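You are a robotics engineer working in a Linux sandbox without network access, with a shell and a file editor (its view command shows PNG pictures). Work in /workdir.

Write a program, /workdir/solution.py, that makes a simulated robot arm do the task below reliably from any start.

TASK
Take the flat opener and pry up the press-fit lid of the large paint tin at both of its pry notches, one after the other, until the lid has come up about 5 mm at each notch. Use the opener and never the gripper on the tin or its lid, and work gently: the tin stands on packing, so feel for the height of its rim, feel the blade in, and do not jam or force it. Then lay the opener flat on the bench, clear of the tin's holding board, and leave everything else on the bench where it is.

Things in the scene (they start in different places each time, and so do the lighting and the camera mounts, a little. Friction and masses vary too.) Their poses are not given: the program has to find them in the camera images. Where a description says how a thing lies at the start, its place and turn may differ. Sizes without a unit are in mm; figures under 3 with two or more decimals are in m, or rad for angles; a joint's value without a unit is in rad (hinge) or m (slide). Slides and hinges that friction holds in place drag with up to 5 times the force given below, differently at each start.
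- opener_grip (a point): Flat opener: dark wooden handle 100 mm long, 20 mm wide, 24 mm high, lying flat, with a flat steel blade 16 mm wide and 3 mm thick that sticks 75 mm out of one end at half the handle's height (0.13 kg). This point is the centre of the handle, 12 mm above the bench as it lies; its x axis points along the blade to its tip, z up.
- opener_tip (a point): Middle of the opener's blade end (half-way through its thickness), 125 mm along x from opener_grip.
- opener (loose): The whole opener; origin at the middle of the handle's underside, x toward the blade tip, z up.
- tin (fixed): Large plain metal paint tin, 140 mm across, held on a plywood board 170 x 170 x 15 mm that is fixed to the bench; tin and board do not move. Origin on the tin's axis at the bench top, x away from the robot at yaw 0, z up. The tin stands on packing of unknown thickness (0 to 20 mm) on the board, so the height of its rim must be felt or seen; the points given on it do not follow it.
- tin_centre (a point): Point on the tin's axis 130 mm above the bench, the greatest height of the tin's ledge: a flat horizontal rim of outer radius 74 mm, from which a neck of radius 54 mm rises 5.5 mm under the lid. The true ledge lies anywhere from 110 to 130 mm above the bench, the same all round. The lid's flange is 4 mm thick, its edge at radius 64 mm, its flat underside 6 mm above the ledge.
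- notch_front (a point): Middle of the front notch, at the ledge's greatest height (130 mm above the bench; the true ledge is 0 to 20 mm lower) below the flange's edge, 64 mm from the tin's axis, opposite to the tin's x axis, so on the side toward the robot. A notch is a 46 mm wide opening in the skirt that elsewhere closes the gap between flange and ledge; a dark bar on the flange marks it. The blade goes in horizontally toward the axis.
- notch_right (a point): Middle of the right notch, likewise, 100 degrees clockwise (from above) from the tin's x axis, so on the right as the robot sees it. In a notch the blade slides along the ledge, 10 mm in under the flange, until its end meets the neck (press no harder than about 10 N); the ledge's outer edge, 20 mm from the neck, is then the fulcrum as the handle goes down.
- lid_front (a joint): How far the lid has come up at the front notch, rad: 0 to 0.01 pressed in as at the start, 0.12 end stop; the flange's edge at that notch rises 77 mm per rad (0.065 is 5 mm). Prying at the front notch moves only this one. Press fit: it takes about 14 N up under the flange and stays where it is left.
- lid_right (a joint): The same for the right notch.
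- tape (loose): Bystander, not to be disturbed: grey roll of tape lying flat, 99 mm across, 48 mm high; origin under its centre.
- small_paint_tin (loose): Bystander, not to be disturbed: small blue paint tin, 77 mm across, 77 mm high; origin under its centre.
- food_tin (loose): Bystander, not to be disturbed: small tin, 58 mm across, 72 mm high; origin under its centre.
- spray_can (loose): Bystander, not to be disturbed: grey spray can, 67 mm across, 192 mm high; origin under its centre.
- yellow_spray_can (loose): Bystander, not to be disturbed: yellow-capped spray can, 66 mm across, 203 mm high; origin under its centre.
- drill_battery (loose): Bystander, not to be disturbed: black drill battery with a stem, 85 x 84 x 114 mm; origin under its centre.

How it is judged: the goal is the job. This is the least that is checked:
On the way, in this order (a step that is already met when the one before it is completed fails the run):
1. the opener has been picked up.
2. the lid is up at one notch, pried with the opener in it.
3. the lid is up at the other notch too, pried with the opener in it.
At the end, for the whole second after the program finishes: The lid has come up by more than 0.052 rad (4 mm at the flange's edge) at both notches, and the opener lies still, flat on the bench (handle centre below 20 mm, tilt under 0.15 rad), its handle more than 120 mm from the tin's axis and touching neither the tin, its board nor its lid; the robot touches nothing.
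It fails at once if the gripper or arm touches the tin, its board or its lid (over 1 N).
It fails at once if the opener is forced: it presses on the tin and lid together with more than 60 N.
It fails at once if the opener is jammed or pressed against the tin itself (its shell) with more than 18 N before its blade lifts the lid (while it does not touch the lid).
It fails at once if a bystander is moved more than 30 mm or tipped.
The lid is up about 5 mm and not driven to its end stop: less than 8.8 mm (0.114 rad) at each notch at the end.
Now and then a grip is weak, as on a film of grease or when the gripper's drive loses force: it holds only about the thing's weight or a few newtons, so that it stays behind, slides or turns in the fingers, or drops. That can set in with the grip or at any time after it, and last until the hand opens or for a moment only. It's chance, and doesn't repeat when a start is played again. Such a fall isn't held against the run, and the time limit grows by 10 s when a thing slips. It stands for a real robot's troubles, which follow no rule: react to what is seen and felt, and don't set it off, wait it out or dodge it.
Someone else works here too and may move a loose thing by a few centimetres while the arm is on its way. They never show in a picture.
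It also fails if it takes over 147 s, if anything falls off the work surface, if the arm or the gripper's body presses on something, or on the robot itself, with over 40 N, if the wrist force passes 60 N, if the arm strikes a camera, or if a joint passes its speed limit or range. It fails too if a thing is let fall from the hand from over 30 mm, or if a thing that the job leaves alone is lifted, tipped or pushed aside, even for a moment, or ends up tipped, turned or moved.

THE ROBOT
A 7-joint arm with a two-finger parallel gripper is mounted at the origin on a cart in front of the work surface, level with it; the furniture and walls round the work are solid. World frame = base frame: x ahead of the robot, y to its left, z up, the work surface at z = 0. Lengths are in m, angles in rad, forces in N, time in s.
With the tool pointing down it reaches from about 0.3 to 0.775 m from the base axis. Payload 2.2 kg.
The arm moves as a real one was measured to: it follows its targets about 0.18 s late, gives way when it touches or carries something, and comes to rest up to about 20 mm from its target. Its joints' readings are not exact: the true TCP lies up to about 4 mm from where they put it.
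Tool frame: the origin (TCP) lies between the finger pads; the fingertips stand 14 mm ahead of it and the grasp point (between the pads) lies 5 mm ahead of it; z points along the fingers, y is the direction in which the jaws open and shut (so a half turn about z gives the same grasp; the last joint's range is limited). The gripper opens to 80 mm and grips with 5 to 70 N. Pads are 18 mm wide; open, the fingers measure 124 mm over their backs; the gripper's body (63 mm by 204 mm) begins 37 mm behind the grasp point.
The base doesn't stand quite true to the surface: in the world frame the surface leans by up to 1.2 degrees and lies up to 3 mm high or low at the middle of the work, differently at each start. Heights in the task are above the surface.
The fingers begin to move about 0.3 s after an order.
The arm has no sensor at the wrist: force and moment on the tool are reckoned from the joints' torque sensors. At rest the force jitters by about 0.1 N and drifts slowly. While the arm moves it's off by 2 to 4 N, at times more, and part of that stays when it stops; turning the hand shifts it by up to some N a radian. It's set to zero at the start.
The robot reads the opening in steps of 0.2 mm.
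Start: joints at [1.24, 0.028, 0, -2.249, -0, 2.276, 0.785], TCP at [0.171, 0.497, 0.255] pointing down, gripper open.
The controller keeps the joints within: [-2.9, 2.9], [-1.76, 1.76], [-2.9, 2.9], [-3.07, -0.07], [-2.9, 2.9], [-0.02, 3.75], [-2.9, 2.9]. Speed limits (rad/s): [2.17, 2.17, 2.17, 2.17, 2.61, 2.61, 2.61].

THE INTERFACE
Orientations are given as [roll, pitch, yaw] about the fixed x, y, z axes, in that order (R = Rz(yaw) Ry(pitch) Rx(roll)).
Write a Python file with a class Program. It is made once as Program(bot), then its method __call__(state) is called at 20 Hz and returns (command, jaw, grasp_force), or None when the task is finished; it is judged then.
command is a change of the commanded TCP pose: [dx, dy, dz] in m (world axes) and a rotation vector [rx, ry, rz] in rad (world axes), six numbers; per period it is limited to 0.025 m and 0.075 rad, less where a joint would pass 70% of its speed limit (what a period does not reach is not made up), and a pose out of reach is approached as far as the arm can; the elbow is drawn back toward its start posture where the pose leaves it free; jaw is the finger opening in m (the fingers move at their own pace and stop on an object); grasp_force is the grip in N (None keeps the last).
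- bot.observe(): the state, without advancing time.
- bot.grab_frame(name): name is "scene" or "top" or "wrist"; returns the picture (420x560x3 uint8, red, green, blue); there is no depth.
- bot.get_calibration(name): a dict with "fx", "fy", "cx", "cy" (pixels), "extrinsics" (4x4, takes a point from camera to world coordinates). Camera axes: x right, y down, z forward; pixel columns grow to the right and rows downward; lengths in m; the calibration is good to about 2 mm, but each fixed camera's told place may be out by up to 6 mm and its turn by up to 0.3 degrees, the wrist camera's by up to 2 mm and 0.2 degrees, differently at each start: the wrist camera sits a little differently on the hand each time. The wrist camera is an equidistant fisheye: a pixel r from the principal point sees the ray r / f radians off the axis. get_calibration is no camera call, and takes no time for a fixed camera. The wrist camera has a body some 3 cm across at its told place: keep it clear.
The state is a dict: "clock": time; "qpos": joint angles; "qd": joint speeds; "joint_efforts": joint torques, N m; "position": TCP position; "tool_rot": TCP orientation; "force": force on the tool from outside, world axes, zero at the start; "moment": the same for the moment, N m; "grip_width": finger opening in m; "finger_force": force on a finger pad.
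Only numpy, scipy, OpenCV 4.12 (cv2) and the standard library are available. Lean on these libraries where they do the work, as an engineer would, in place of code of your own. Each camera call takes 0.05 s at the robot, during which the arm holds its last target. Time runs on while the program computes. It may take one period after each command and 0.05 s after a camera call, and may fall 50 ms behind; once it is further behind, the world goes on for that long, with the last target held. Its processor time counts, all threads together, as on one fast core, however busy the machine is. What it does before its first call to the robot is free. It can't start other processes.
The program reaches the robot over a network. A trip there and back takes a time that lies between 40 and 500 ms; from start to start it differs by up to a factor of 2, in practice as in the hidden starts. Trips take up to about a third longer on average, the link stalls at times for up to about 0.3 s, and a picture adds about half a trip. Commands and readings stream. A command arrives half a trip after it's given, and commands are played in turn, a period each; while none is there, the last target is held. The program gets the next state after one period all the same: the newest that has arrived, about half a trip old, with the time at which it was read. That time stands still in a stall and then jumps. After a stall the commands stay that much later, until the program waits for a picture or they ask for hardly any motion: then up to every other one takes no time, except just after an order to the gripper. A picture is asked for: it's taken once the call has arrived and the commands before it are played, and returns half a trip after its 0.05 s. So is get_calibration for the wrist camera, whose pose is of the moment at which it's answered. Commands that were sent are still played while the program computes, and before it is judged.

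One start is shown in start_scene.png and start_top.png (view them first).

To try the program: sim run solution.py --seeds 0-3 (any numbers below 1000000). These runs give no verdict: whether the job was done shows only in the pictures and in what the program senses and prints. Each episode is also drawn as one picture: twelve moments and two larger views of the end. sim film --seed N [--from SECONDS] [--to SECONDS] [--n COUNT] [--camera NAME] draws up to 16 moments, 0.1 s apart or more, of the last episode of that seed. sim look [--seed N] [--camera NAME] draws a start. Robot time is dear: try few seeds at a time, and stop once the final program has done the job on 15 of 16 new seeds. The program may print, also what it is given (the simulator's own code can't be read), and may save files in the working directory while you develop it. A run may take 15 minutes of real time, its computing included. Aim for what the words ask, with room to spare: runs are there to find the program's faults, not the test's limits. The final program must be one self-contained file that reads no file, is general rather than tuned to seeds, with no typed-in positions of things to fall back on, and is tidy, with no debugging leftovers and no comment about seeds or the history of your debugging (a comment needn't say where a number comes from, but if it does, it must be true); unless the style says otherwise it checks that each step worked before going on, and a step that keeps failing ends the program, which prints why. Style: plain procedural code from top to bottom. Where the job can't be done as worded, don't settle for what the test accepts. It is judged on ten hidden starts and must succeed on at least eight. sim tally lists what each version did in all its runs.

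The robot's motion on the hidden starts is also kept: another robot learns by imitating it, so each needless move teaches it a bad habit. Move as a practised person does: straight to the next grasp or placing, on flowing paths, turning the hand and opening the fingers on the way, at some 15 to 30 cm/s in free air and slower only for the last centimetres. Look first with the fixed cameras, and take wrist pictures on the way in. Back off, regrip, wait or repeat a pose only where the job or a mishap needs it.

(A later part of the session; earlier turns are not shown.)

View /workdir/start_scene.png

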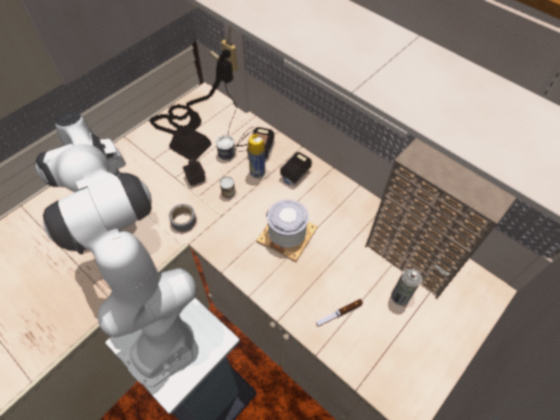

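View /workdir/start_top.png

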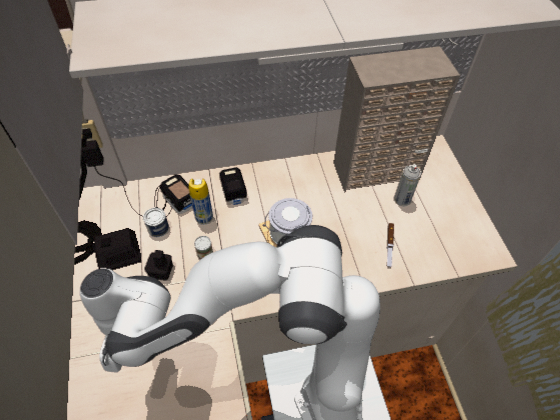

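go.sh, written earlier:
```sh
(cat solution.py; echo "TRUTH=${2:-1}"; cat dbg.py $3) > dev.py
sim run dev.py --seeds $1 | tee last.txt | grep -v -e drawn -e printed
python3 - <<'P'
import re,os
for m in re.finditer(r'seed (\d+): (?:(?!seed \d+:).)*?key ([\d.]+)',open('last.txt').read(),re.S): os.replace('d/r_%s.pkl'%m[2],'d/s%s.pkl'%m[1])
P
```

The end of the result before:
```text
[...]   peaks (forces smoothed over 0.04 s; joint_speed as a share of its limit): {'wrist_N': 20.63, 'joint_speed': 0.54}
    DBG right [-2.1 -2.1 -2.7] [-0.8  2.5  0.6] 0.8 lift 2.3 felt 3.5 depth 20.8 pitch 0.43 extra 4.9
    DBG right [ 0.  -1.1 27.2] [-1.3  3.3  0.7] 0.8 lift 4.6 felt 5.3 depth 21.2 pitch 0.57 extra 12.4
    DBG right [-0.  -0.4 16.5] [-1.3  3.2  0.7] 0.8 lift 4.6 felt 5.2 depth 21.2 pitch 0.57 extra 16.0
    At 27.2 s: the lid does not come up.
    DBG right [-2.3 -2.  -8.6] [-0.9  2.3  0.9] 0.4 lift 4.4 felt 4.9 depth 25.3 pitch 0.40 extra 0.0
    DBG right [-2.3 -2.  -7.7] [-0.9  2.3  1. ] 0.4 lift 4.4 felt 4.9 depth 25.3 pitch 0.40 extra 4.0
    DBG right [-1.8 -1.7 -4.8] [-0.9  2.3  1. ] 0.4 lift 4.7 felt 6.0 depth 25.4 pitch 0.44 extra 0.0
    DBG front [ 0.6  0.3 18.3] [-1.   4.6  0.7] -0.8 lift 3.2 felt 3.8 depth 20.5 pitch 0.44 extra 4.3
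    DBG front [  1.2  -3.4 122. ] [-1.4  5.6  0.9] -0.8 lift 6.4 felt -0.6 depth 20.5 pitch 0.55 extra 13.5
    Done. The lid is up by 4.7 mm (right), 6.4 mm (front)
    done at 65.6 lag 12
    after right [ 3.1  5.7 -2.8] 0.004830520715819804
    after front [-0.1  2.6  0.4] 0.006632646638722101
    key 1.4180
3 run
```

```bash
cd /workdir && sed -n 1,480p solution.py
```

```bash
cd /workdir && sed -n 481,1000p solution.py
```

```bash
cd /workdir && cat dbg.py go.sh show.py t16.py pics.py ed.py; sim tally
```

```text
"""Pry up the lid of the paint tin at both notches with the flat opener, then lay the opener down.

A pose is [x, y, z, yaw, pitch, roll] of a frame with x ahead and z up; pitch is positive nose up.
The hand's frame sits at the TCP, with x toward the wrist camera and z up, away from the fingers.
Moves are given for the working frame: the hand's while it is empty, else that of the blade's tip.
Routines that move the arm are generators, which yield one command per period.
"""
from itertools import product
from types import SimpleNamespace

import cv2
import numpy as np
from scipy import ndimage
from scipy.interpolate import BSpline
from scipy.optimize import least_squares
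from scipy.spatial.transform import Rotation

DT = 0.05
LEDGE_R, FLANGE_R, NECK_R, WALL_R, DISC_R = 0.074, 0.064, 0.054, 0.070, 0.029
GAP, BLADE, TIP, HANDLE_Z = 0.006, 0.003, 0.125, 0.012
NOTCHES = {"front": 0.0, "right": np.radians(80)}   # heading of the blade, from the tin's x axis
LID_LEVER = 0.077                                   # rise of the flange's edge per rad of the lid
LIFT, ENOUGH = 0.0055, 0.0047                       # rise aimed for, and the least accepted
TIP_SHARE = 0.88                                    # rise of the blade's tip per rise of the flange's edge
GIVE = 0.0012                                       # lift that is lost to give in the grip and the contacts
INSERT_PITCH = -0.03                                # the tip touches the ledge before the rest of the blade
HOLD_AHEAD = 0.033                                  # from here the wrist camera sees the blade's tip
JAW_OPEN, GRIP_FORCE = 0.06, 70.0
BENCH = (0.28, 0.82, -0.68, 0.42)                   # searched area: x from, to, y from, to
CELL = 0.005
X, Y, Z = np.eye(3)
TURN_WEIGHT = np.array([1, 1, 1, 0.1, 0.1, 0.1])      # makes a change of pose a length
BLUE, BRIGHT = np.array([-0.6, -0.4, 1.0]), np.full(3, 1 / 3)   # weights of log red, green, blue

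# The arm: links as (a, d, quarter turns of twist), and a model of its controller and friction.
LINKS = [(0, 0.333, 0), (0, 0, -1), (0, 0.316, 1), (0.0825, 0, 1), (-0.0825, 0.384, -1), (0, 0, 1), (0.088, 0, 1)]
TOOL_STIFFNESS = np.array([400, 400, 400, 15, 15, 15])
JOINT_STIFFNESS = np.array([40, 30, 50, 25, 35, 25, 10])
JOINT_FRICTION = np.array([0.7, 0.9, 0.6, 1.05, 0.6, 0.28, 0.36])


class Trouble(Exception):
    """A step did not work."""


class Dropped(Trouble):
    """The opener has left the fingers."""


# ---------------------------------------------------------------- geometry

def unit(angle):
    angle = np.asarray(angle, float)
    return np.stack([np.cos(angle), np.sin(angle), 0 * angle], -1)


def wrap(angle, near=0.0):
    return (angle - near + np.pi) % (2 * np.pi) - np.pi + near


def pose(place, yaw=0.0, pitch=0.0):
    return np.array([*place, yaw, pitch, 0.0])


def frame(poses):
    """The 4x4 matrices of poses."""
    poses = np.asarray(poses, float)
    flat = poses.reshape(-1, 6)
    out = np.tile(np.eye(4), (len(flat), 1, 1))
    out[:, :3, :3] = Rotation.from_euler("xyz", flat[:, :2:-1] * [1, -1, 1]).as_matrix()
    out[:, :3, 3] = flat[:, :3]
    return out.reshape(poses.shape[:-1] + (4, 4))


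def pose_of(matrix, near_yaw=0.0):
    roll, pitch, yaw = Rotation.from_matrix(matrix[:3, :3]).as_euler("xyz")
    return np.array([*matrix[:3, 3], wrap(yaw, near_yaw), -pitch, roll])


def jacobian(state):
    link, axes, origins = np.eye(4), [], []
    for (a, d, twist), q in zip(LINKS, state["qpos"]):
        c, s, straight = np.cos(q), np.sin(q), 1 - abs(twist)
        link = link @ [[c, -s, 0, a], [s * straight, c * straight, -twist, -d * twist],
                       [s * twist, c * twist, straight, d * straight], [0, 0, 0, 1]]
        axes.append(link[:3, 2])
        origins.append(link[:3, 3])
    return np.hstack([np.cross(axes, state["position"] - np.array(origins)), axes]).T


def twist_between(before, after):
    return np.r_[after[:3, 3] - before[:3, 3], Rotation.from_matrix(after[:3, :3] @ before[:3, :3].T).as_rotvec()]


def wrist_angles(poses, tool):
    """For poses of the working frame: joint 7, and the wrist's bend (0 is its singularity)."""
    hand = frame(poses) @ np.linalg.inv(tool)
    up, tcp = hand[..., :3, 2], hand[..., :3, 3]
    out = unit(np.arctan2(tcp[..., 1], tcp[..., 0]))
    for _ in range(3):
        centre = tcp + 0.206 * up - 0.088 * out - 0.333 * Z
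        azimuth, d = np.arctan2(centre[..., 1], centre[..., 0]), np.linalg.norm(centre, axis=-1)
        slope = np.arcsin(centre[..., 2] / d) - np.arccos(np.clip((d * d + 0.0476) / (0.786 * d), -1, 1)) - 0.212
        forearm = np.cos(slope)[..., None] * unit(azimuth) + np.sin(slope)[..., None] * Z
        along = (forearm * up).sum(-1)
        out = forearm - along[..., None] * up
        out /= np.linalg.norm(out, axis=-1, keepdims=True)
    heading = wrap(np.arctan2(hand[..., 1, 0], hand[..., 0, 0]), poses[..., 3])
    return np.pi / 4 - heading + wrap(np.arctan2(out[..., 1], out[..., 0]), azimuth), np.arccos(-along)


# ---------------------------------------------------------------- pictures

def camera(calibration, rgb):
    """A calibrated picture in log colour, in which light and shade only add offsets."""
    return dict(calibration, log=np.log(rgb.astype(np.float32) + 8))


def project(cam, points):
    p = (points - cam["extrinsics"][:3, 3]) @ cam["extrinsics"][:3, :3]
    if cam.get("fisheye"):
        r = np.hypot(p[..., 0], p[..., 1]) + 1e-9
        scale = np.arctan2(r, p[..., 2]) / r
    else:
        scale = 1 / p[..., 2]
    return np.stack([cam["cx"] + cam["fx"] * scale * p[..., 0], cam["cy"] + cam["fy"] * scale * p[..., 1]], -1)


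def sample(image, pixels):
    pixels = pixels.astype(np.float32)
    return cv2.remap(image, pixels[..., 0], pixels[..., 1], cv2.INTER_LINEAR, borderMode=cv2.BORDER_REPLICATE)


def colour_at(cam, points):
    return sample(cam["log"], project(cam, points))


def level_grid(box, z, cell):
    x, y = np.meshgrid(np.arange(box[0], box[1], cell), np.arange(box[2], box[3], cell), indexing="ij")
    return np.stack([x, y, np.full_like(x, z)], -1)


def peaks(score, grid, count):
    """The places of the highest scores, well apart from each other."""
    score = score.copy()
    for _ in range(count):
        place = grid[np.unravel_index(score.argmax(), score.shape)]
        yield place, score.max()
        score[np.linalg.norm(grid - place, axis=-1) < 0.08] = -np.inf


def find_tin(cam):
    """Pose of the ledge's centre: round edges propose places, the yellow board's outline decides."""
    cell, z = 0.003, 0.124
    grid = level_grid(BENCH, z, cell)
    view = cv2.GaussianBlur(colour_at(cam, grid), (0, 0), 0.8)
    gx, gy = cv2.Sobel(view, -1, 0, 1) / 8, cv2.Sobel(view, -1, 1, 0) / 8
    norm = (gx * gx + gy * gy).sum(-1) + 0.012 ** 2
    u, v = np.mgrid[-28:29, -28:29] * cell
    rim, disc = (np.exp(-((np.hypot(u, v) - r) / cell) ** 2) for r in (LEDGE_R, DISC_R))
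    rings, twice = 0.7 * rim / rim.sum() + 0.3 * disc / disc.sum(), 2 * np.arctan2(v, u)
    roundness = (cv2.filter2D((gx * gx - gy * gy).sum(-1) / norm, -1, rings * np.cos(twice))
                 + cv2.filter2D((2 * gx * gy).sum(-1) / norm, -1, rings * np.sin(twice)))
    yaws = np.arange(-0.95, 0.95, 0.02)
    sides = (yaws[:, None] + np.arange(4) * np.pi / 2)[..., None]
    along = np.linspace(-0.08, 0.08, 17)[:, None] * unit(sides + np.pi / 2)
    inner, outer = ((along + r * unit(sides)).reshape(len(yaws), -1, 3) for r in (0.081, 0.090))
    eye, best = cam["extrinsics"][:3, 3], (0.0, None)
    for (top, round_score), height in product(peaks(roundness, grid, 4), np.arange(0.108, 0.142, 0.004)):
        centre = eye + (top - eye) * (height - eye[2]) / (z - eye[2])
        board = np.array([*centre[:2], 0.012])
        step = np.clip((colour_at(cam, board + outer) - colour_at(cam, board + inner)) @ BLUE, 0, 0.3).mean(1)
        if round_score * step.max() > best[0]:
            # The board is square; the front notch is at the side that faces the robot.
            facing = np.arctan2(centre[1], centre[0])
            yaw = facing + wrap(4 * (yaws[step.argmax()] - facing)) / 4
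            best = round_score * step.max(), pose([*centre[:2], np.clip(height - 0.008, 0.112, 0.128)], yaw)
    if best[0] < 0.03:
        raise Trouble("the tin is not to be seen")
    return best[1]


def find_opener(cams, box, cell):
    """Rough pose of the lying opener, a brown bar with steel at one end, or None."""
    grid = level_grid(box, 0.018, cell)
    offsets = np.mgrid[-0.075:0.076:cell, -0.075:0.076:cell]
    offsets -= offsets[:, offsets.shape[1] // 2, offsets.shape[2] // 2, None, None]

    def strip(image, middle, yaw, start, end, sides):
        points = (middle + np.linspace(start, end, 15)[:, None, None] * unit(yaw)
                  + np.array(sides)[:, None] * unit(yaw + np.pi / 2))
        return sample(image, (points[..., 1::-1] - [box[2], box[0]]) / cell).mean()

    best = (0.8, None)
    for cam in cams:
        view = colour_at(cam, grid)
        light, blue = view.mean(-1), (view @ BLUE).astype(np.float32)
        light -= np.percentile(light, 75)
        blue -= np.median(blue[np.abs(light) < 0.2])         # both are now 0 on the lit bench
        brown = np.clip(-light / 0.7, 0, 1) * np.clip((-blue - 0.05) / 0.2, 0, 1)
        steel = 0.8 * np.clip(blue / 0.12, 0, 1) + 0.2 * np.clip(np.abs(light) / 0.3, 0, 1)
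        yaws, scores = np.arange(20) * np.pi / 20, []
        for yaw in yaws:
            along, across = (np.abs(np.tensordot(unit(a)[:2], offsets, 1)) for a in (yaw, yaw + np.pi / 2))
            bar = (along < 0.046) & (across < 0.008)
            flanks = (along < 0.046) & (np.abs(across - 0.026) < 0.006)
            ends = (np.abs(along - 0.066) < 0.008) & (across < 0.008)
            scores.append(cv2.filter2D(brown, -1, bar / bar.sum() - flanks / flanks.sum() - ends / ends.sum() / 2))
        for place, handle in peaks(np.max(scores, 0), grid, 3):
            if handle < 0.5:
                break
            yaw = yaws[np.argmax(scores, 0)[(grid == place).all(-1)][0]]
            on_bar = ((np.abs((grid - place) @ unit(yaw)) < 0.06) & (brown > 0.6)
                      & (np.abs((grid - place) @ unit(yaw + np.pi / 2)) < 0.02))
            middle = grid[on_bar].mean(0)
            axis = np.linalg.svd(grid[on_bar] - middle, full_matrices=False)[2][0]
            for yaw in np.arctan2(axis[1], axis[0]) + np.array([0, np.pi]):
                blade = (strip(steel, middle, yaw, 0.06, 0.115, [-0.005, 0, 0.005])
                         - strip(steel, middle, yaw, 0.06, 0.115, [-0.022, 0.022]))
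                if handle + blade > best[0]:
                    best = handle + blade, pose([*middle[:2], HANDLE_Z], yaw)
    return best[1]


def survey(cams):
    """Find the tin, the opener, the spray cans, the tall furniture and the bare bench in the fixed pictures."""
    tin = find_tin(cams[0])
    opener = find_opener(cams, BENCH, 0.004)
    if opener is None:
        raise Trouble("the opener is not to be seen")
    grid = level_grid(BENCH, 0, CELL)
    can_score, filled = 1.0, 1.0
    for cam in cams:
        off = cam["log"] - np.percentile(colour_at(cam, grid[::3, ::3]).reshape(-1, 3), 75, axis=0).astype(np.float32)
        contrast = np.abs(off).max(-1)
        ray = grid - cam["extrinsics"][:3, 3]
        across = unit(np.arctan2(ray[..., 1], ray[..., 0]) + np.pi / 2)
        for side in (across, -across):
            steps = [np.subtract(*(sample(contrast, project(cam, grid + r * side + z * Z)) for r in (0.027, 0.040)))
                     for z in np.linspace(0.01, 0.11, 5)]
            can_score = can_score * (np.clip(steps, 0, 0.4).mean(0) + 0.02)
        odd = np.maximum(-off.mean(-1) / 0.5, np.abs(off[..., 0] - off[..., 2]) / 0.16)
        filled = np.minimum(filled, [sample(odd, project(cam, grid + z * Z)) for z in np.linspace(0, 0.25, 8)])
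    tall = ndimage.minimum_filter(ndimage.maximum_filter((filled.mean(0) > 0.85) & (filled[0] > 0.8), 3), 3)
    tall &= np.linalg.norm(grid[..., :2] - tin[:2], axis=-1) > 0.14
    tall = ndimage.grey_opening(tall, 13)
    clutter = ndimage.grey_opening(filled[0] > 0.9, 3)
    along = np.clip((grid - opener[:3]) @ unit(opener[3]), -0.05, TIP)
    clutter &= np.linalg.norm(grid - opener[:3] - along[..., None] * unit(opener[3]), axis=-1) > 0.045
    clutter &= np.linalg.norm(grid[..., :2] - tin[:2], axis=-1) > 0.14
    return SimpleNamespace(tin=tin, opener=opener, bench_z=0.0, lifts={}, cans=[p for p, _ in peaks(can_score, grid, 2)],
                           to_tall=ndimage.distance_transform_edt(~tall) * CELL - CELL / 2,
                           to_clutter=ndimage.distance_transform_edt(~clutter) * CELL)


# An edge model has a row per point: place, direction of the edge, direction across it, and the
# colour weights that rise in that direction.

def straight_edge(start, end, count, across, colour):
    """A straight edge between two points given in mm."""
    along = np.subtract(end, start) / np.linalg.norm(np.subtract(end, start))
    return np.hstack([np.linspace(start, end, count) / 1000, np.tile([*along, *across, *colour], (count, 1))])


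def round_edge(centre, radius, angles, colour):
    return np.hstack([centre + radius * unit(angles), unit(angles + np.pi / 2), -unit(angles),
                      np.tile(colour, (len(angles), 1))])


def placed(edges, matrix):
    vectors = edges[:, :9].reshape(-1, 3, 3) @ matrix[:3, :3].T
    vectors[:, 0] += matrix[:3, 3]
    return np.hstack([vectors.reshape(-1, 9), edges[:, 9:]])


OPENER_EDGES = np.vstack([                                                  # about opener_grip
    straight_edge((55, 7.9, 1.5), (122, 7.9, 1.5), 20, -Y, BLUE),           # the blade's sides
    straight_edge((55, -7.9, 1.5), (122, -7.9, 1.5), 20, Y, BLUE),
    straight_edge((125, -6, 1.5), (125, 6, 1.5), 8, -X, BLUE),              # its end
    straight_edge((50, -5, 1.5), (50, 5, 1.5), 8, X, BRIGHT),               # its root
    straight_edge((42.3, -7, 12.5), (42.3, 7, 12.5), 8, X, BRIGHT),         # the back of the ferrule
    round_edge([0.0206, 0, 0.0127], 0.0028, np.arange(10) * np.pi / 5, BRIGHT),     # the rivets
    round_edge([-0.0239, 0, 0.0127], 0.0028, np.arange(10) * np.pi / 5, BRIGHT)])


def seek_edges(cam, edges, reach):
    """For each model point the best edge within reach (pixels): its pixel, its normal and a weight."""
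    start = project(cam, edges[:, :3])
    along, across = (project(cam, edges[:, :3] + 1e-4 * edges[:, k:k + 3]) - start for k in (3, 6))
    normal = along[:, ::-1] * [1, -1] / np.linalg.norm(along, axis=1, keepdims=True)
    normal *= np.sign((normal * across).sum(1, keepdims=True))
    offsets = np.arange(-reach - 2, reach + 2.1, 0.5)
    pixels = start[:, None] + offsets[:, None] * normal[:, None]
    profile = sample(cam["log"], pixels)
    step, offsets = profile[:, 6:] - profile[:, :-6], offsets[3:-3]
    response = np.maximum(np.einsum("nsc,nc->ns", step, edges[:, 9:]), 0)
    response += 0.15 * np.abs(step.mean(-1)) * (edges[:, 9:10] < 0)         # steel on steel differs in brightness only
    response *= ((pixels > 1) & (pixels < (558, 385))).all(-1)[:, 3:-3]     # the hand fills the lowest rows
    top = offsets[(response * (1 - 0.4 * (offsets / reach) ** 2)).argmax(1)]
    strength = response.max(1)
    near = (np.maximum(response - strength[:, None] / 2, 0) + 1e-9) * (np.abs(offsets - top[:, None]) <= 2)
    shift = (near * offsets).sum(1) / near.sum(1)
    return start + shift[:, None] * normal, normal, np.clip(strength / 0.15 - 0.2, 0, 1)


def fit_edges(cam, model, guess, spread, reaches):
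    """Fit the parameters of model(parameters) -> edges to the picture; also tells which points match."""
    guess, spread = np.array(guess, float), np.array(spread)
    best = guess
    for reach in reaches:
        found, normal, weight = seek_edges(cam, model(best), reach)

        def misses(values):
            return ((project(cam, model(values)[:, :3]) - found) * normal).sum(1)

        def residuals(change):
            miss = misses(guess + change * spread) / (0.12 * reach)
            return np.r_[weight * np.sign(miss) * np.sqrt(np.log1p(miss * miss)), change]

        best = guess + spread * least_squares(residuals, (best - guess) / spread, method="lm", ftol=1e-3, max_nfev=60).x
    return best, (weight > 0.3) & (np.abs(misses(best)) < 1.5)


def see_lying_opener(cam, near, slope=0.005):
    """The pose of the opener that lies near a place, from a wrist picture, or None; slope is its likely tilt."""
    rough = find_opener([cam], (near[0] - 0.17, near[0] + 0.17, near[1] - 0.17, near[1] + 0.17), 0.003)
    if rough is None:
        return None
    best, count = None, 40
    for shift in (0.006, 0, 0.014):
        values, match = fit_edges(cam, lambda v: placed(OPENER_EDGES, frame([*v, 0])), (rough + pose(shift * unit(rough[3])))[:5],
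                                  [0.01, 0.01, 0.008, 0.1, slope], (18, 8, 4))
        if match.sum() > count and match[48:].sum() >= 14:
            best, count = np.r_[values, 0], match.sum()
        if count > 70:
            break
    return best


def see_held_opener(cam, hand, grip):
    """The opener's pose in the hand, or None if it is nowhere near the expected one."""
    values, match = fit_edges(cam, lambda v: placed(OPENER_EDGES, hand @ frame([*v, 0])),
                              grip[:5], [0.004, 0.002, 0.003, 0.04, 0.03], (20, 9, 4))
    return np.r_[values, 0] if match[:40].sum() >= 10 and match[48:].sum() >= 16 else None


def see_ledge(cam, tin, heading, opener, spread):
    """The centre of the ledge from its outline beside the blade, and whether that was seen on both sides."""
    eye = cam["extrinsics"][:3, 3]
    angles = heading + np.pi + np.linspace(-1.4, 1.4, 90)
    rays = tin[:3] + LEDGE_R * unit(angles) - eye
    local_rays, local_eye = rays @ opener[:3, :3], (eye - opener[:3, 3]) @ opener[:3, :3]
    beside_blade = np.abs(local_eye[1] - local_rays[:, 1] * local_eye[2] / local_rays[:, 2]) > 0.0105
    against_bench = (rays * unit(angles)).sum(1) > 0.04 * rays[:, 2]        # else the tin's wall shows behind it
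    angles = angles[beside_blade & against_bench]
    centre, match = fit_edges(cam, lambda v: round_edge(v, LEDGE_R - 0.0003, angles, BLUE), tin[:3], spread, (45, 16, 7, 5))
    left = wrap(angles - heading - np.pi) < 0
    return centre, min(match[left].sum(), match[~left].sum()) >= 6


BAR_EDGES = np.vstack([                                                     # about the ledge's centre, lid down
    straight_edge((-59.2, 17, 11.5), (-61.6, 17, 11.5), 6, Y, BRIGHT),      # the ends
    straight_edge((-59.2, -17, 11.5), (-61.6, -17, 11.5), 6, -Y, BRIGHT),
    straight_edge((-58.3, -15, 11.5), (-58.3, 15, 11.5), 6, X, BRIGHT),     # the long sides
    straight_edge((-62.4, -9, 10.5), (-62.4, 9, 10.5), 6, -X, BRIGHT)])


def see_lift(cam, centre, world, notch):
    """How far the flange's edge has risen at a notch, from the apparent length of its dark bar, or None."""
    # At each notch the lid tips about the line from the other notch to the far side of the flange.
    other = next(name for name in NOTCHES if name != notch)
    between = NOTCHES[other] - NOTCHES[notch]
    far = FLANGE_R * unit(between / 2)
    axes = np.array([-FLANGE_R * unit(between) - far, far + FLANGE_R * X]) * np.sign(between)
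    axes /= np.linalg.norm(axes, axis=1, keepdims=True)
    far[2] = GAP

    def model(values):
        angle, yaw, shift = values
        lid = np.eye(4)
        lid[:3, :3] = Rotation.from_rotvec([angle, world.lifts.get(other, 0) / LID_LEVER] @ -axes).as_matrix()
        lid[:3, 3] = far - lid[:3, :3] @ far + shift * X
        return placed(BAR_EDGES, frame(pose(centre, yaw)) @ lid)

    yaws = world.tin[3] + NOTCHES[notch] + np.linspace(-0.12, 0.12, 13)
    guesses = list(product(np.arange(0, 0.125, 0.02), yaws, (-0.0015, 0, 0.0015)))
    edges = np.array([model(guess) for guess in guesses])
    outside, inside = (colour_at(cam, edges[..., :3] + d * edges[..., 6:9]).mean(-1) for d in (0.001, -0.001))
    scores = np.clip(outside - inside, 0, 0.2).sum(1)
    values, match = fit_edges(cam, model, guesses[scores.argmax()], [0.05, 0.05, 0.002], (9, 5, 3))
    counts = match.reshape(4, 6).sum(1)
    return values[0] * LID_LEVER if counts[:2].min() >= 3 and counts[2:].max() >= 3 else None


# ---------------------------------------------------------------- planning

HAND_BALLS = np.array([*[(0, y, z, 0.032) for y in (-0.072, -0.036, 0, 0.036, 0.072) for z in (0.058, 0.07)],
                       *[(0, 0, z, 0.05) for z in (0.13, 0.18, 0.23, 0.28)], (0.076, -0.012, 0.079, 0.02),
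                       (0, 0.042, 0.002, 0.013), (0, -0.042, 0.002, 0.013)])        # x, y, z, radius
OPENER_BALLS = np.array([(0, 0, 0, 0.006), (-0.04, 0, 0, 0.008), (-0.1, 0, 0, 0.012), (-0.165, 0, 0, 0.012)])


def map_value(image, points):
    cells = (points[..., :2] - [BENCH[0], BENCH[2]]) / CELL
    return ndimage.map_coordinates(image, np.moveaxis(cells, -1, 0), order=1, mode="nearest")


def clearances(world, poses, tool, with_tin=True):
    """Free room round each ball of the hand, and of the opener if it is held, at poses of the working frame."""
    balls = np.c_[(HAND_BALLS[:, :3] - tool[:3, 3]) @ tool[:3, :3], HAND_BALLS[:, 3]]
    if tool[0, 3] > 0:
        balls = np.vstack([balls[:-2], OPENER_BALLS])
    frames = frame(poses)
    points = np.swapaxes(frames[..., :3, :3] @ balls[:, :3].T + frames[..., :3, 3:], -1, -2)
    room = map_value(world.to_tall, points)
    cylinders = [(can, 0.036, 0.205) for can in world.cans]
    if with_tin:
        cylinders += [(world.tin, LEDGE_R + 0.003, world.tin[2] + 0.016), (world.tin, 0.12, 0.02)]
        room = np.minimum(room, points[..., 2])
    for centre, radius, top in cylinders:
        beside, above = np.linalg.norm(points[..., :2] - centre[:2], axis=-1) - radius, points[..., 2] - top
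        room = np.minimum(room, np.hypot(beside.clip(0), above.clip(0)) + np.maximum(beside, above).clip(None, 0))
    return room - balls[:, 3]


def short_of(value, wanted):
    return np.maximum(1 - value / wanted, 0) ** 2


def tool_of(grip):
    """The blade's tip in the hand's frame, for a pose of the opener in it."""
    return frame(grip) @ frame(pose(TIP * X))


def grip_at(ahead, lean):
    """The opener's pose in a hand that leans toward the blade and holds the handle ahead of its centre."""
    turn = frame(pose([0, 0, 0], 0, lean))[:3, :3]
    return pose(-0.005 * Z - turn @ [ahead, 0, 0.004], 0, lean)


def lever_pose(centre, heading, pitch, depth):
    """The tip's pose with the blade lying on the ledge's edge and reaching past it by depth."""
    turn = frame(pose([0, 0, 0], heading, pitch))[:3, :3]
    return pose(centre[:3] - LEDGE_R * unit(heading) + turn @ [depth, 0, BLADE / 2], heading, pitch)


def notch_room(world, heading, tool):
    poses = [lever_pose(world.tin, heading, *stage) for stage in ((0, 0.002), (0.25, 0.02), (0.48, 0.02))]
    return clearances(world, np.array(poses), tool, with_tin=False).min()


def plan_heading(world, notch, tool):
    """Heading of the blade at a notch: in its middle, or toward one end if that gives the hand room."""
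    middle = world.tin[3] + NOTCHES[notch]
    return middle + min((0, -0.06, 0.06, -0.12, 0.12),
                        key=lambda s: short_of(notch_room(world, middle + s, tool), 0.025) + abs(s))


def plan_grasp(world):
    """The hand's pose for the grasp, and how far ahead of the handle's centre it holds.

    A hand that leans toward the blade ends the pry nearly upright, clear of the wrist's singularity
    and of what stands behind it. Where an obstacle or the range of joint 7 rules out a good grasp, a
    makeshift one, askew or at the handle's tail, serves to lay the opener in a better place first.
    """
    opener, best = world.opener, (np.inf,)
    yaw = wrap(opener[3], np.arctan2(opener[1], opener[0]) + np.pi / 4)
    skews = np.r_[np.linspace(-0.7, 0.7, 29), -0.03, 0.03]
    for ahead, lean in [*product([HOLD_AHEAD], (0.05, 0.12, 0.2, 0.3, 0.38, 0.45)), (0.0, 0.0), (-0.035, 0.0), (-0.035, -0.3)]:
        tool = tool_of(grip_at(ahead, lean))
        point, pitch = (frame(opener) @ [ahead, 0, 0.004, 1])[:3], opener[4] - lean
        hands = np.array([pose(point + 0.005 * (np.cos(pitch) * Z - np.sin(pitch) * unit(y)), y, pitch)
                          for y in yaw + skews])
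        stages = np.stack([hands, hands + pose(0.05 * Z, 0, lean / 2), hands + pose(0.1 * Z, 0, lean)])
        joint7, bend = wrist_angles(stages, np.eye(4))
        room = clearances(world, stages, np.eye(4))[..., :-2].min((0, 2))
        pry_cost = 4 * short_of(notch_room(world, plan_heading(world, "right", tool), tool), 0.025) + abs(lean - 0.3)
        makeshift = (np.abs(skews) > 0.04) | (ahead < HOLD_AHEAD)
        cost = (8 * short_of(room, 0.025) + 3 * short_of(bend[0], 0.3) + 8 * short_of(2.9 - np.abs(joint7).max(0), 0.15)
                + 0.4 * np.ptp(joint7, axis=0) + np.abs(skews) + np.where(makeshift, 2 + abs(lean), pry_cost))
```

```text
        if cost.min() < best[0]:
            best = cost.min(), hands[cost.argmin()], ahead
    return best[1:]


def plan_rest(world, tip, tool):
    """The nearest pose of the tip at which the opener lies on bare bench, with room for the hand then and later."""
    places = level_grid((0.34, 0.7, -0.5, 0.2), max(world.bench_z, 0) + HANDLE_Z, 0.025).reshape(-1, 3)
    poses = np.array([pose(place, tip[3] + turn) for place, turn in product(places, np.linspace(-0.9, 0.9, 7))])
    outline = [*[(x, 0, 0, 1) for x in np.linspace(0, -0.175, 6)], *[(-0.08, y, 0, 1) for y in (-0.08, -0.04, 0.04, 0.08)]]
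    points = np.swapaxes(frame(poses) @ np.transpose(outline), 1, 2)[..., :3]
    body, middle = points[:, :6], points[:, 3, :2]
    cost = (np.linalg.norm(middle - (tip[:3] - 0.105 * unit(tip[3]))[:2], axis=1) + 0.15 * np.abs(poses[:, 3] - tip[3])
            + short_of(map_value(world.to_clutter, points).min(1), 0.06)
            + 5 * short_of(np.linalg.norm(body[..., :2] - world.tin[:2], axis=-1).min(1) - 0.12, 0.04)
            + 5 * short_of(body[..., 0].min(1) - BENCH[0], 0.05) + 5 * short_of(np.linalg.norm(middle, axis=1) - 0.3, 0.08))
    for holder in (tool, tool_of(grip_at(HOLD_AHEAD, 0.05))):
        joint7, bend = wrist_angles(poses, holder)
        cost += (short_of(bend, 0.3) + 5 * short_of(2.9 - np.abs(joint7), 0.4)
                 + 5 * short_of(clearances(world, poses, holder)[:, :-len(OPENER_BALLS)].min(1), 0.03))
    return poses[cost.argmin()]


def spline(controls, count):
    """Poses along the smooth curve that the control poses (first axis) span."""
    degree = min(3, len(controls) - 1)
    knots = np.r_[np.zeros(degree), np.linspace(0, 1, len(controls) - degree + 1), np.ones(degree)]
    return BSpline(knots, np.array(controls), degree)(np.linspace(0, 1, count))


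def plan_route(world, start, goal, tool, rises=(0.02, 0.07, 0.14, 0.25), falls=(0.02, 0.07, 0.14, 0.25)):
    """Control poses of the shortest smooth path that keeps clear of things."""
    middle = (start + goal) / 2
    outward = unit(np.arctan2(middle[1], middle[0]))
    aside = unit(np.arctan2(middle[1], middle[0]) + np.pi / 2)
    detours = (0 * Z, 0.06 * outward, 0.14 * outward, -0.08 * outward, 0.08 * aside, -0.08 * aside)
    options = np.array([[start + pose(rise * Z), middle + pose((rise + fall) / 2 * Z + detour), goal + pose(fall * Z), goal]
                        for rise, fall, detour in product(rises, falls, detours)])
    paths = spline([np.tile(start, (len(options), 1)), *np.swapaxes(options, 0, 1)], 24)
    room = clearances(world, paths, tool)
    run = np.cumsum(np.linalg.norm(np.diff(paths[..., :3], axis=0, prepend=paths[:1, :, :3]), axis=-1), 0)[..., None]
    wanted = np.minimum(0.035, np.minimum(room[0] + 0.4 * run, room[-1] + 0.4 * (run[-1] - run)))
    tcp = (frame(paths) @ np.linalg.inv(tool))[..., :2, 3]
    cost = (run[-1, :, 0] + 15 * (wanted - room).max((0, 2)).clip(0)
            + 3 * (0.38 - np.linalg.norm(tcp, axis=-1).min(0)).clip(0)
            + 3 * (np.abs(wrist_angles(paths, tool)[0]).max(0) - 2.75).clip(0))
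    return list(options[cost.argmin()])


# ---------------------------------------------------------------- moving and feeling

def hand_frame(state):
    out = np.eye(4)
    out[:3, :3] = Rotation.from_euler("xyz", state["tool_rot"]).as_matrix() * [1, -1, -1]
    out[:3, 3] = state["position"]
    return out


def measured(arm):
    return pose_of(hand_frame(arm.state) @ arm.tool, arm.target[3])


def rebase(arm, grip):
    """Change the working frame, without moving: the opener has this pose in the hand (None: the hand is empty)."""
    tool = np.eye(4) if grip is None else tool_of(grip)
    arm.target = pose_of(frame(arm.target) @ np.linalg.inv(arm.tool) @ tool, arm.target[3])
    arm.trim = pose_of(arm.aim @ tool, arm.target[3]) - arm.target
    arm.grip, arm.tool, arm.trail = grip, tool, [arm.target] * (arm.lag + 6)


def step(arm, target, free=None):
    """One period toward a target pose.

    The command leads the target by as much as the joints' friction holds the arm back. In slow moves
    a trim takes up the rest, for the turn and along the free directions; it compares the reading with
    the targets of one delay ago.
    """
    if free is not None:
        errors = np.array(arm.trail[-arm.lag - 5:-arm.lag + 3]) - measured(arm)
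        error = errors[np.linalg.norm(errors * TURN_WEIGHT, axis=1).argmin()]
        gain = DT / (1 + (np.linalg.norm((errors[-1] - errors[0]) * TURN_WEIGHT) / 0.012) ** 2)
        arm.trim[:3] += 1.0 * gain * sum(np.clip(error[:3] @ axis, -0.008, 0.008) * axis for axis in free)
        arm.trim[3:] += 0.7 * gain * np.clip(error[3:], -0.04, 0.04)
    else:
        arm.trim *= [0.96, 0.96, 1, 0.96, 0.96, 0.96]       # only the sag holds from place to place
    arm.target = np.array(target)
    arm.trail = arm.trail[1:] + [arm.target]
    aim = frame(arm.target + arm.trim) @ np.linalg.inv(arm.tool)
    jac = jacobian(arm.state)
    turns = np.linalg.pinv(jac) @ twist_between(arm.aim, aim)
    arm.drag = np.clip(arm.drag + np.clip(turns / 0.002, -0.4, 0.4), -1, 1)
    stiffness = jac.T @ (TOOL_STIFFNESS[:, None] * jac) + np.diag(JOINT_STIFFNESS)
    lead = jac @ np.linalg.solve(stiffness, JOINT_FRICTION * arm.drag)
    before, arm.aim, arm.sent = arm.sent, aim, aim.copy()
    arm.sent[:3, 3] += lead[:3]
    arm.sent[:3, :3] = Rotation.from_rotvec(lead[3:]).as_matrix() @ aim[:3, :3]
    yield twist_between(before, arm.sent)
    if arm.grip is not None and arm.jaw == 0 and arm.state["grip_width"] < 0.012:
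        arm.jaw = JAW_OPEN
        rebase(arm, None)
        raise Dropped("the opener has left the fingers")


def hold(arm, seconds, free=None):
    for _ in range(round(seconds / DT)):
        yield from step(arm, arm.target, free)


def follow(arm, path, speed=0.28, end_speed=0.0, free=None):
    """Run along a path of poses, speeding up and slowing down smoothly."""
    change = np.diff(path, axis=0)
    tcp = (frame(path) @ np.linalg.inv(arm.tool))[:, :3, 3]
    lengths = np.max([np.linalg.norm(change[:, :3], axis=1), np.linalg.norm(np.diff(tcp, axis=0), axis=1),
                      0.23 * np.linalg.norm(change[:, 3:], axis=1), 0.35 * np.abs(change[:, 4]),
                      0.21 * np.abs(np.diff(wrist_angles(path, arm.tool)[0]))], axis=0)
    run = np.r_[0, np.cumsum(lengths + 1e-9)]
    done, now = 0.0, np.linalg.norm((arm.trail[-1] - arm.trail[-2])[:3]) / DT
    while done < run[-1]:
        left = run[-1] - done
        now = min(speed, now + 0.6 * DT, np.sqrt(end_speed ** 2 + 0.8 * left), max(end_speed, 0.012) + 5 * left)
        done += now * DT
        yield from step(arm, [np.interp(done, run, column) for column in path.T], free)


def glide(arm, controls, **options):
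    yield from follow(arm, spline([arm.target, *controls], 100), **options)


def look(arm):
    """A wrist picture, once the arm has come to rest, and the hand's frame that goes with it."""
    yield from hold(arm, 0.3)
    picture = arm.bot.grab_frame("wrist")
    arm.state = arm.bot.observe()
    hand = hand_frame(arm.state)
    arm.trail = [arm.target] * len(arm.trail)
    return camera(dict(arm.lens, extrinsics=hand @ arm.mount), picture), hand


def feel(arm, direction, expected, margin, free, slowest=0.008):
    """Advance until the tool is stopped by something; expected is the likely coordinate along direction.

    Returns how far past that the contact was, or None if there was none up to the margin past it.
    """
    forces, places, start = [], [], arm.target[:3] @ direction
    while True:
        places.append(measured(arm)[:3] @ direction)
        forces.append(-arm.state["force"] @ direction)
        past = places[-1] - expected
        if len(forces) > arm.lag:
            rise = np.mean(forces[-2:]) - ndimage.uniform_filter1d(forces[arm.lag - 3:], 5).min()
            stalled = places[-1] - places[-6] < 0.1 * slowest
            if rise > (7.0 if not stalled else 2.2 if past > -margin / 2 else 5.0):
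                return past
        if past > margin or arm.target[:3] @ direction > max(start, expected) + margin + 0.015:
            return None
        speed = np.clip(-past / 1.1, slowest, 0.03)
        yield from step(arm, arm.target + pose(speed * DT * direction), free)


# ---------------------------------------------------------------- the job

def fixed_pictures(arm):
    cams = [camera(arm.bot.get_calibration(name), arm.bot.grab_frame(name)) for name in ("scene", "top")]
    arm.state = arm.bot.observe()
    return cams


def travel(arm, world, goal, **options):
    yield from glide(arm, plan_route(world, arm.target, goal, arm.tool), **options)


def look_for_opener(arm, world, slope):
    """Go to above the place where the opener was last seen and measure its pose, or return None."""
    grasp, _ = plan_grasp(world)
    yield from travel(arm, world, grasp + pose(0.095 * Z, 0, -grasp[4]))
    cam, _ = yield from look(arm)
    return see_lying_opener(cam, world.opener, slope)


def search(arm, world):
    """Find a lost opener roughly: from high above where it was, else with the arm out of the fixed cameras' view."""
    x, y = world.opener[:2]
    yield from travel(arm, world, pose([x, y, 0.26], arm.target[3]))
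    cam, _ = yield from look(arm)
    found = find_opener([cam], (x - 0.2, x + 0.2, y - 0.2, y + 0.2), 0.003)
    if found is None:
        yield from travel(arm, world, arm.home)
        yield from hold(arm, 0.3)
        found = find_opener(fixed_pictures(arm), BENCH, 0.004)
    if found is None:
        raise Trouble("the opener is not to be seen")
    world.opener = found


def pick_up(arm, world, seen):
    """Grasp the opener, which the wrist camera has just seen at this pose."""
    world.opener = seen
    grasp, ahead = plan_grasp(world)
    yield from glide(arm, [grasp + pose(0.06 * Z), grasp + pose(0.03 * Z), grasp], speed=0.18, free=(X, Y, Z))
    for _ in range(round(3 / DT)):
        if np.linalg.norm((measured(arm) - grasp)[:3]) < 0.006:
            break
        yield from step(arm, grasp, (X, Y, Z))
    arm.jaw, arm.force = 0.0, GRIP_FORCE
    for _ in range(round(2.5 / DT)):
        yield from step(arm, grasp, (X, Y, Z) if arm.state["grip_width"] > 0.05 else ())
        if arm.state["finger_force"] > GRIP_FORCE / 2 or arm.state["grip_width"] < 0.012:
            break
    if arm.state["grip_width"] < 0.015 or arm.state["finger_force"] < GRIP_FORCE / 2:
        yield from let_go(arm)
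        raise Trouble("the fingers got no firm hold of the opener")
    # The fingers centre the opener; their opening tells how far it has stayed askew between them.
    hand, skew = hand_frame(arm.state), wrap(seen[3] - grasp[3])
    yaw = grasp[3] + np.sign(skew) * np.clip((arm.state["grip_width"] - 0.0195) / 0.018, 0, abs(skew))
    lying = pose(seen[:3] + ((hand[:3, 3] - seen[:3]) @ unit(seen[3])) * (unit(seen[3]) - unit(yaw)), yaw, seen[4])
    rebase(arm, pose_of(np.linalg.inv(hand) @ frame(lying)) * [1, 0, 1, 1, 1, 0])
    arm.slipped, arm.makeshift = False, ahead < HOLD_AHEAD or arm.state["grip_width"] > 0.0204


def check_grip(arm, cam, hand):
    """The opener's pose in the hand as seen; notes whether it has slipped."""
    grip = see_held_opener(cam, hand, arm.grip)
    arm.slipped |= bool(grip is None or abs(grip[4] - arm.grip[4]) > 0.12 or np.linalg.norm((grip - arm.grip)[:3]) > 0.008
                        or arm.state["finger_force"] < GRIP_FORCE / 2)
    return arm.grip if grip is None else grip


def look_at_notch(arm, world, heading):
    """Bring the blade over the notch and measure both the ledge and the opener in one picture."""
    watch = frame(pose(world.tin[:3] - (0.059 + arm.tool[0, 3]) * unit(heading) + 0.045 * Z, heading)) @ arm.tool
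    yield from travel(arm, world, pose_of(watch, heading))
    cam, hand = yield from look(arm)
    grip = check_grip(arm, cam, hand)
    if arm.slipped:
        raise Trouble("the opener has slipped in the fingers")
    rebase(arm, grip)
    world.tin[:3], seen = see_ledge(cam, world.tin, heading, hand @ frame(grip), [0.01, 0.01, 0.01])
    if not seen:
        raise Trouble("the tin's rim is not where it was expected")


def insert(arm, world, heading):
    """Feel for the ledge and slide the blade along it to the neck; returns the ledge's centre as felt."""
    inward, aside = unit(heading), unit(heading + np.pi / 2)
    over = lever_pose(world.tin, heading, INSERT_PITCH, (LEDGE_R - FLANGE_R) / 2 - 0.0005)
    yield from glide(arm, [over + pose(0.03 * Z - 0.011 * inward), over + pose(0.017 * Z)], speed=0.15, end_speed=0.02)
    lower = yield from feel(arm, -Z, -over[2], 0.007, (X, Y))
    if lower is None or lower < -0.006:
        raise Trouble("the blade missed the ledge" if lower is None else "the blade came down on the lid")
    further = yield from feel(arm, inward, world.tin[:3] @ inward - NECK_R, 0.005, (aside,))
    if further is None or further < -0.004:
        raise Trouble("the blade did not go in to the neck")
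    return measured(arm)[:3] + NECK_R * inward - BLADE / 2 * Z


def pry(arm, world, notch, heading, centre):
    """Turn the blade about the ledge's edge until the wrist camera shows the lid to be up; returns the lift."""
    inward = unit(heading)
    fulcrum, full_depth = centre - LEDGE_R * inward, LEDGE_R - NECK_R
    pitch, wanted, extra = arm.target[4], LIFT + GIVE, 0.0
    press = (arm.target - lever_pose(centre, heading, pitch, full_depth))[:3]
    for _ in range(3):
        rate = 0.0
        while True:
            tip = measured(arm)
            depth = np.clip((tip[:3] - fulcrum) @ frame(tip)[:3, 0], 0.014, 0.027)
            goal = np.arcsin(np.clip((TIP_SHARE * wanted + GAP - 0.9 * BLADE) / depth, 0, 0.56))
            if pitch > goal - 0.004:
                break
            rate = min(rate + 0.8 * DT, 0.28, 0.025 + 1.3 * (goal - pitch))
            pitch += rate * DT
            # The target leads the tip: down, so that the ledge and not the grip takes the lid's moment, and
            # inward, since the sloping blade is squeezed out of the notch. The arm gives about 2 mm per N.
            if tip[4] > 0.2:
                extra = np.clip(extra + 4 * DT * (0.0215 - depth), 0, 0.016)
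            lead = (np.interp(pitch, (0.12, 0.37), (0.002, 0.018)) + extra) * inward - np.interp(pitch, (0, 0.3), (0.005, 0.008)) * Z
            press += 0.25 * (lead - press)
            yield from step(arm, lever_pose(centre, heading, pitch, full_depth) + pose(press), ())
        cam, hand = yield from look(arm)
        grip = check_grip(arm, cam, hand)
        ledge, _ = see_ledge(cam, world.tin, heading, hand @ frame(grip), [0.003, 0.003, 0.0005])
        lift = see_lift(cam, ledge, world, notch)
        tip = measured(arm)
        felt = (tip[2] + 0.45 * BLADE - centre[2] - GAP) / TIP_SHARE - GIVE
        print("DBG", notch, np.round((grip - arm.grip)[[0, 2, 4]] * 1e3, 1), np.round((ledge - world.tin[:3]) * 1e3, 1), np.round((centre - world.tin[:3]) @ inward * 1e3, 1), 'lift', lift and round(lift * 1e3, 1), 'felt %.1f depth %.1f pitch %.2f extra %.1f' % (felt * 1e3, (tip[:3] - fulcrum) @ frame(tip)[:3, 0] * 1e3, tip[4], extra * 1e3))
        if lift is None and not arm.slipped:
            lift = felt
        if lift is not None and lift > ENOUGH:
            return lift
        if arm.slipped:
            raise Trouble("the opener has slipped in the fingers")
        wanted = (depth * np.sin(pitch) + 0.9 * BLADE - GAP) / TIP_SHARE + min(LIFT - lift, 0.003)
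        extra = min(extra + 0.004, 0.016)
    raise Trouble("the lid does not come up")


def withdraw(arm, world, heading):
    """Level the blade and draw it out from under the flange."""
    inward = unit(heading)
    pitch, reach = arm.target[4], measured(arm)[:3] @ inward - world.tin[:3] @ inward + LEDGE_R
    out = lever_pose(world.tin, heading, min(pitch, 0.1), -0.002) + pose(0.002 * Z)
    eased = lever_pose(world.tin, heading, pitch, reach)
    halfway = lever_pose(world.tin, heading, (pitch + out[4]) / 2, 0.5 * reach)
    yield from glide(arm, [eased, halfway, out], speed=0.15, end_speed=0.02)
    for _ in range(round(2.5 / DT)):
        if (world.tin[:3] - measured(arm)[:3]) @ inward > FLANGE_R - 0.001:
            return
        yield from step(arm, arm.target - pose(0.008 * DT * inward))
    raise Trouble("the blade is stuck in the notch")


def open_notch(arm, world, notch):
    heading = plan_heading(world, notch, arm.tool)
    yield from look_at_notch(arm, world, heading)
    try:
        centre = yield from insert(arm, world, heading)
        world.lifts[notch] = yield from pry(arm, world, notch, heading, centre)
    except Trouble:
        if arm.grip is not None:
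            yield from withdraw(arm, world, heading)
        raise
    yield from withdraw(arm, world, heading)


def let_go(arm):
    """Open the fingers and lift the hand off the opener."""
    arm.jaw = JAW_OPEN
    rebase(arm, None)
    for _ in range(round(2 / DT)):
        if arm.state["grip_width"] > 0.022:
            break
        eased = arm.target.copy()
        eased[2] += 0.15 * (measured(arm)[2] - eased[2])
        yield from step(arm, eased)
    yield from glide(arm, [arm.target + pose(0.05 * Z), arm.target + pose(0.095 * Z, 0, -arm.target[4])])


def lay_down(arm, world):
    """Set the opener on the bench by feel and let go; returns its pose as then seen, or None."""
    rest = plan_rest(world, arm.target, arm.tool)
    yield from travel(arm, world, rest + pose((0.065 if arm.slipped else 0.02) * Z), end_speed=0.03)
    lower = yield from feel(arm, -Z, -rest[2], 0.028, (), slowest=0.014)
    if arm.slipped and lower is not None and lower < -0.01:
        arm.force = 6.0         # one end touches first: a light grip lets the opener swing down flat
        yield from hold(arm, 0.4)
        lower = yield from feel(arm, -Z, -rest[2], 0.028, (), slowest=0.014)
    if lower is None and measured(arm)[2] > rest[2] + 0.015:
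        raise Trouble("the bench was not felt")
    world.opener = pose_of(hand_frame(arm.state) @ frame(arm.grip))
    yield from let_go(arm)
    cam, _ = yield from look(arm)
    return see_lying_opener(cam, world.opener, 0.015)


def lies_clear(world, opener):
    ends = (frame(opener) @ np.array([[x, 0, 0, 1] for x in np.linspace(-0.05, TIP, 8)]).T).T[:, :3] - world.tin[:3]
    off_board = np.abs(ends @ np.array([unit(world.tin[3]), unit(world.tin[3] + np.pi / 2)]).T).max(1).min() > 0.1
    return off_board and abs(opener[4]) < 0.1 and np.linalg.norm(opener[:2] - world.tin[:2]) > 0.13


def job(arm):
    arm.aim = arm.sent = hand_frame(arm.state)
    arm.target = arm.home = pose_of(arm.aim)
    started = arm.state["clock"]
    lens = arm.bot.get_calibration("wrist")
    arm.lens, arm.mount = dict(lens, fisheye=True), np.linalg.inv(arm.aim) @ lens["extrinsics"]
    cams = fixed_pictures(arm)
    trip = (arm.state["clock"] - started - 0.1) / 4        # three calls, and half a trip more for each picture
    arm.lag = int(np.clip(round((trip + 0.22) / DT), 5, 15))
    rebase(arm, None)
    world = arm.world = survey(cams)

    seen, lost, slope, failures = None, False, 0.005, 0
    while True:
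        todo = [notch for notch in NOTCHES if notch not in world.lifts]
        try:
            if arm.grip is not None and todo and not (arm.slipped or arm.makeshift):
                yield from open_notch(arm, world, min(todo, key=lambda n: abs(world.tin[3] + NOTCHES[n] - arm.target[3])))
            elif arm.grip is not None:
                seen = yield from lay_down(arm, world)
            elif lost:
                yield from search(arm, world)
                lost = False
            elif seen is None:
                seen = yield from look_for_opener(arm, world, slope)
                lost = seen is None
                if lost:
                    raise Trouble("the opener is not lying where it was expected")
            elif todo or not lies_clear(world, seen):
                if slope < 0.1:
                    world.bench_z = seen[2] - HANDLE_Z
                last_seen, seen = seen, None
                yield from pick_up(arm, world, last_seen)
            else:
                print("Done. The lid is up by", ", ".join(f"{1000 * v:.1f} mm ({n})" for n, v in world.lifts.items()))
                return
        except Trouble as trouble:
            print(f"At {arm.state['clock']:.1f} s: {trouble}.")
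            failures += 1
            if failures > 4:
                print("Giving up: too many steps have failed.")
                return
            if isinstance(trouble, Dropped):
                world.opener, lost, slope = measured(arm), True, 0.15


class Program:
    def __init__(self, bot):
        self.arm = SimpleNamespace(bot=bot, state=bot.observe(), jaw=JAW_OPEN, force=GRIP_FORCE,
                                   tool=np.eye(4), drag=np.zeros(7), slipped=False, makeshift=False)
        self.steps = job(self.arm)

    def __call__(self, state):
        self.arm.state = state
        try:
            return next(self.steps), self.arm.jaw, self.arm.force
        except StopIteration:
            return None
        except Trouble as trouble:
            print(f"Giving up: {trouble}.")
            return None
```

```text

import pickle
_look, _job, _P = look, job, Program
PICS, LOG = [], []
def look(arm):
    t=arm.state['clock']
    cam, hand = yield from _look(arm)
    PICS.append(dict(tag=LOG[-1]['tag'],cal={k:v for k,v in cam.items() if k!='log'},im=(np.exp(cam['log'])-8).round().astype('u1'),hand=hand,grip=arm.grip,tin=arm.world.tin.copy(),opener=arm.world.opener,t=arm.state['clock'],qd=arm.state['qd']))
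    return cam, hand
def truth(arm,w,tag):
    for n in ('right','front'):
        h=w.tin[3]+NOTCHES[n]; T=tool_of(grip_at(.031,.3))
        goal=pose_of(frame(lever_pose(w.tin,h,.4,.02))@np.linalg.inv(T),h)+pose(.016*Z+.014*unit(h))
        yield from glide(arm,plan_route(w,arm.target,goal,arm.tool))
        yield from hold(arm,.5); cam,hand=yield from look(arm); PICS[-1]['tag']=tag
        c,_=see_ledge(cam,w.tin,h,hand@frame(pose([0,1,-.02])),[.01]*3);print(tag,n,np.round((c-w.tin[:3])*1e3,1),see_lift(cam,c,w,n))
_pick=pick_up
def pick_up(arm,w,*a):
    if 0: yield from truth(arm,w,'before')
    return (yield from _pick(arm,w,*a))
def job(arm):
    yield from _job(arm)
    print('done at %.1f'%arm.state['clock'], 'lag',arm.lag)
    if TRUTH and arm.grip is None:
        rebase(arm,None); yield from truth(arm,arm.world,'after')
class Program(_P):
    def __call__(s,st):
        try: r=_P.__call__(s,st)
        except Exception:
            import traceback; traceback.print_exc(); print(traceback.format_exc()); r=None
        a=s.arm; g=s.steps; names=[]
        while g is not None and hasattr(g,'gi_code'): names.append(g.gi_code.co_name); g=g.gi_yieldfrom
        LOG.append(dict(st,tag='.'.join(dict.fromkeys(n for n in names if n not in('job','step','follow','hold'))),target=a.target.copy(),trim=a.trim.copy(),sent=a.sent.copy(),meas=measured(a),tin=a.world.tin.copy() if hasattr(a,'world') else None))
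        if r is None:
            k='%.4f'%a.bot.get_calibration('scene')['extrinsics'][2,3]; print('key',k)
            pickle.dump((LOG,PICS),open('/workdir/d/r_%s.pkl'%k,'wb'))
        return r
(cat solution.py; echo "TRUTH=${2:-1}"; cat dbg.py $3) > dev.py
sim run dev.py --seeds $1 | tee last.txt | grep -v -e drawn -e printed
python3 - <<'P'
import re,os
for m in re.finditer(r'seed (\d+): (?:(?!seed \d+:).)*?key ([\d.]+)',open('last.txt').read(),re.S): os.replace('d/r_%s.pkl'%m[2],'d/s%s.pkl'%m[1])
P
import pickle,sys
from solution import *
np.set_printoptions(precision=1,suppress=True,linewidth=220,sign=' ')
L,P=pickle.load(open('d/s%s.pkl'%sys.argv[1],'rb'));n=int(sys.argv[2]);pat=sys.argv[3:] 
for i,l in enumerate(L):
    if i%n or (pat and not any(p in l['tag'] for p in pat)): continue
    h=l['target'][3];R=np.array([unit(h),unit(h+np.pi/2),Z]);c=l['tin'][:3]
    f=lambda p:'%6.1f %5.1f %6.1f | %6.3f'%(*(R@(p[:3]-c)*1e3),p[4])
    print('%-14s %5.2f T %s  M %s %6.3f %6.3f trim %s F %s My %.2f w %.1f %.0f'%(l['tag'].replace('open_notch.',''),l['clock'],f(l['target']),f(l['meas']),l['meas'][3]-h,l['meas'][5],R@l['trim'][:3]*1e3,R@l['force'],(R@l['moment'])[1],l['grip_width']*1e3,l['finger_force']))
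import pickle,time,sys
from solution import *
np.set_printoptions(precision=1,suppress=True,linewidth=220)
for s in sys.argv[1:]:
  L,P=pickle.load(open('d/s%s.pkl'%s,'rb'));lifts={};na=0
  for i,p in enumerate(P):
    if not('pry' in p['tag'] or p['tag'] in('after','before')) or (s in('2','3') and 5<i<len(P)-2): continue
    cam=camera(p['cal'],p['im']);h=pose_of(p['hand'])[3]
    n=min(NOTCHES,key=lambda n:abs(p['tin'][3]+NOTCHES[n]-h));h=p['tin'][3]+NOTCHES[n]
    op=p['hand']@frame(p['grip'] if p['grip'] is not None else pose([0,1,-.02]))
    w=SimpleNamespace(tin=p['tin'],lifts=lifts);print(s,i,p['tag'][-8:],n,end=' ')
    for sp in ([.003,.003,.0005],[.01]*3):
      c,ok=see_ledge(cam,p['tin'],h,op,sp);print((c-p['tin'][:3])*1e3,ok,end=' ');l=see_lift(cam,c,w,n)
    print()
    if l: lifts[n]=l
import pickle,sys,cv2,numpy as np
ims=[]
for a in sys.argv[1:]:
    s,_,sel=a.partition(':')
    L,P=pickle.load(open('d/s%s.pkl'%s,'rb'))
    for i in ([int(x) for x in sel.split(',')] if sel else range(len(P))):
        p=P[i];im=(255*(p['im']/255.)**.75).astype('u1');cv2.putText(im,'%s:%d %s %.1f'%(s,i,p['tag'],p['t']),(5,412),0,.5,(255,255,0));ims.append(im)
while len(ims)%4: ims.append(0*im)
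im=np.vstack([np.hstack(ims[i:i+4]) for i in range(0,len(ims),4)])
cv2.imwrite('z.png',cv2.resize(im,None,fx=.85,fy=.85,interpolation=cv2.INTER_AREA)[...,::-1])
import re
def put(name,text,s):
    m=re.search(r'^def %s\(.*?(?=^\n\n\S)'%name,s,re.S|re.M); assert m,name
    return s[:m.start()]+text.lstrip('\n')+s[m.end():]
def rep(s,a,b):
    assert s.count(a)==1,(s.count(a),a); return s.replace(a,b)
version 1, probe.py: 8 runs, on seeds 0-7; peak wrist force 0 N, highest fall 0 mm, largest shift of a thing to be left alone 0 mm
version 2, run_ex1.py: 2 runs, on seeds 0-1; peak wrist force 2 N, highest fall 0 mm, largest shift of a thing to be left alone 0 mm
version 3, probe.py: 24 runs, on seeds 8-31; peak wrist force 0 N, highest fall 0 mm, largest shift of a thing to be left alone 0 mm
version 4, dev.py: 1 runs, on seeds 1; peak wrist force 22 N, highest fall 0 mm, largest shift of a thing to be left alone 0 mm
version 5, dev.py: 1 runs, on seeds 1; peak wrist force 7 N, highest fall 0 mm, largest shift of a thing to be left alone 0 mm
version 6, dev.py: 1 runs, on seeds 1; peak wrist force 10 N, highest fall 0 mm, largest shift of a thing to be left alone 0 mm
version 7, dev.py: 4 runs, on seeds 2-5; peak wrist force 20 N, highest fall 0 mm, largest shift of a thing to be left alone 0 mm
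version 8, dev.py: 3 runs, on seeds 2-3,5; peak wrist force 21 N, highest fall 0 mm, largest shift of a thing to be left alone 0 mm
The program as it stands hasn't run.
```

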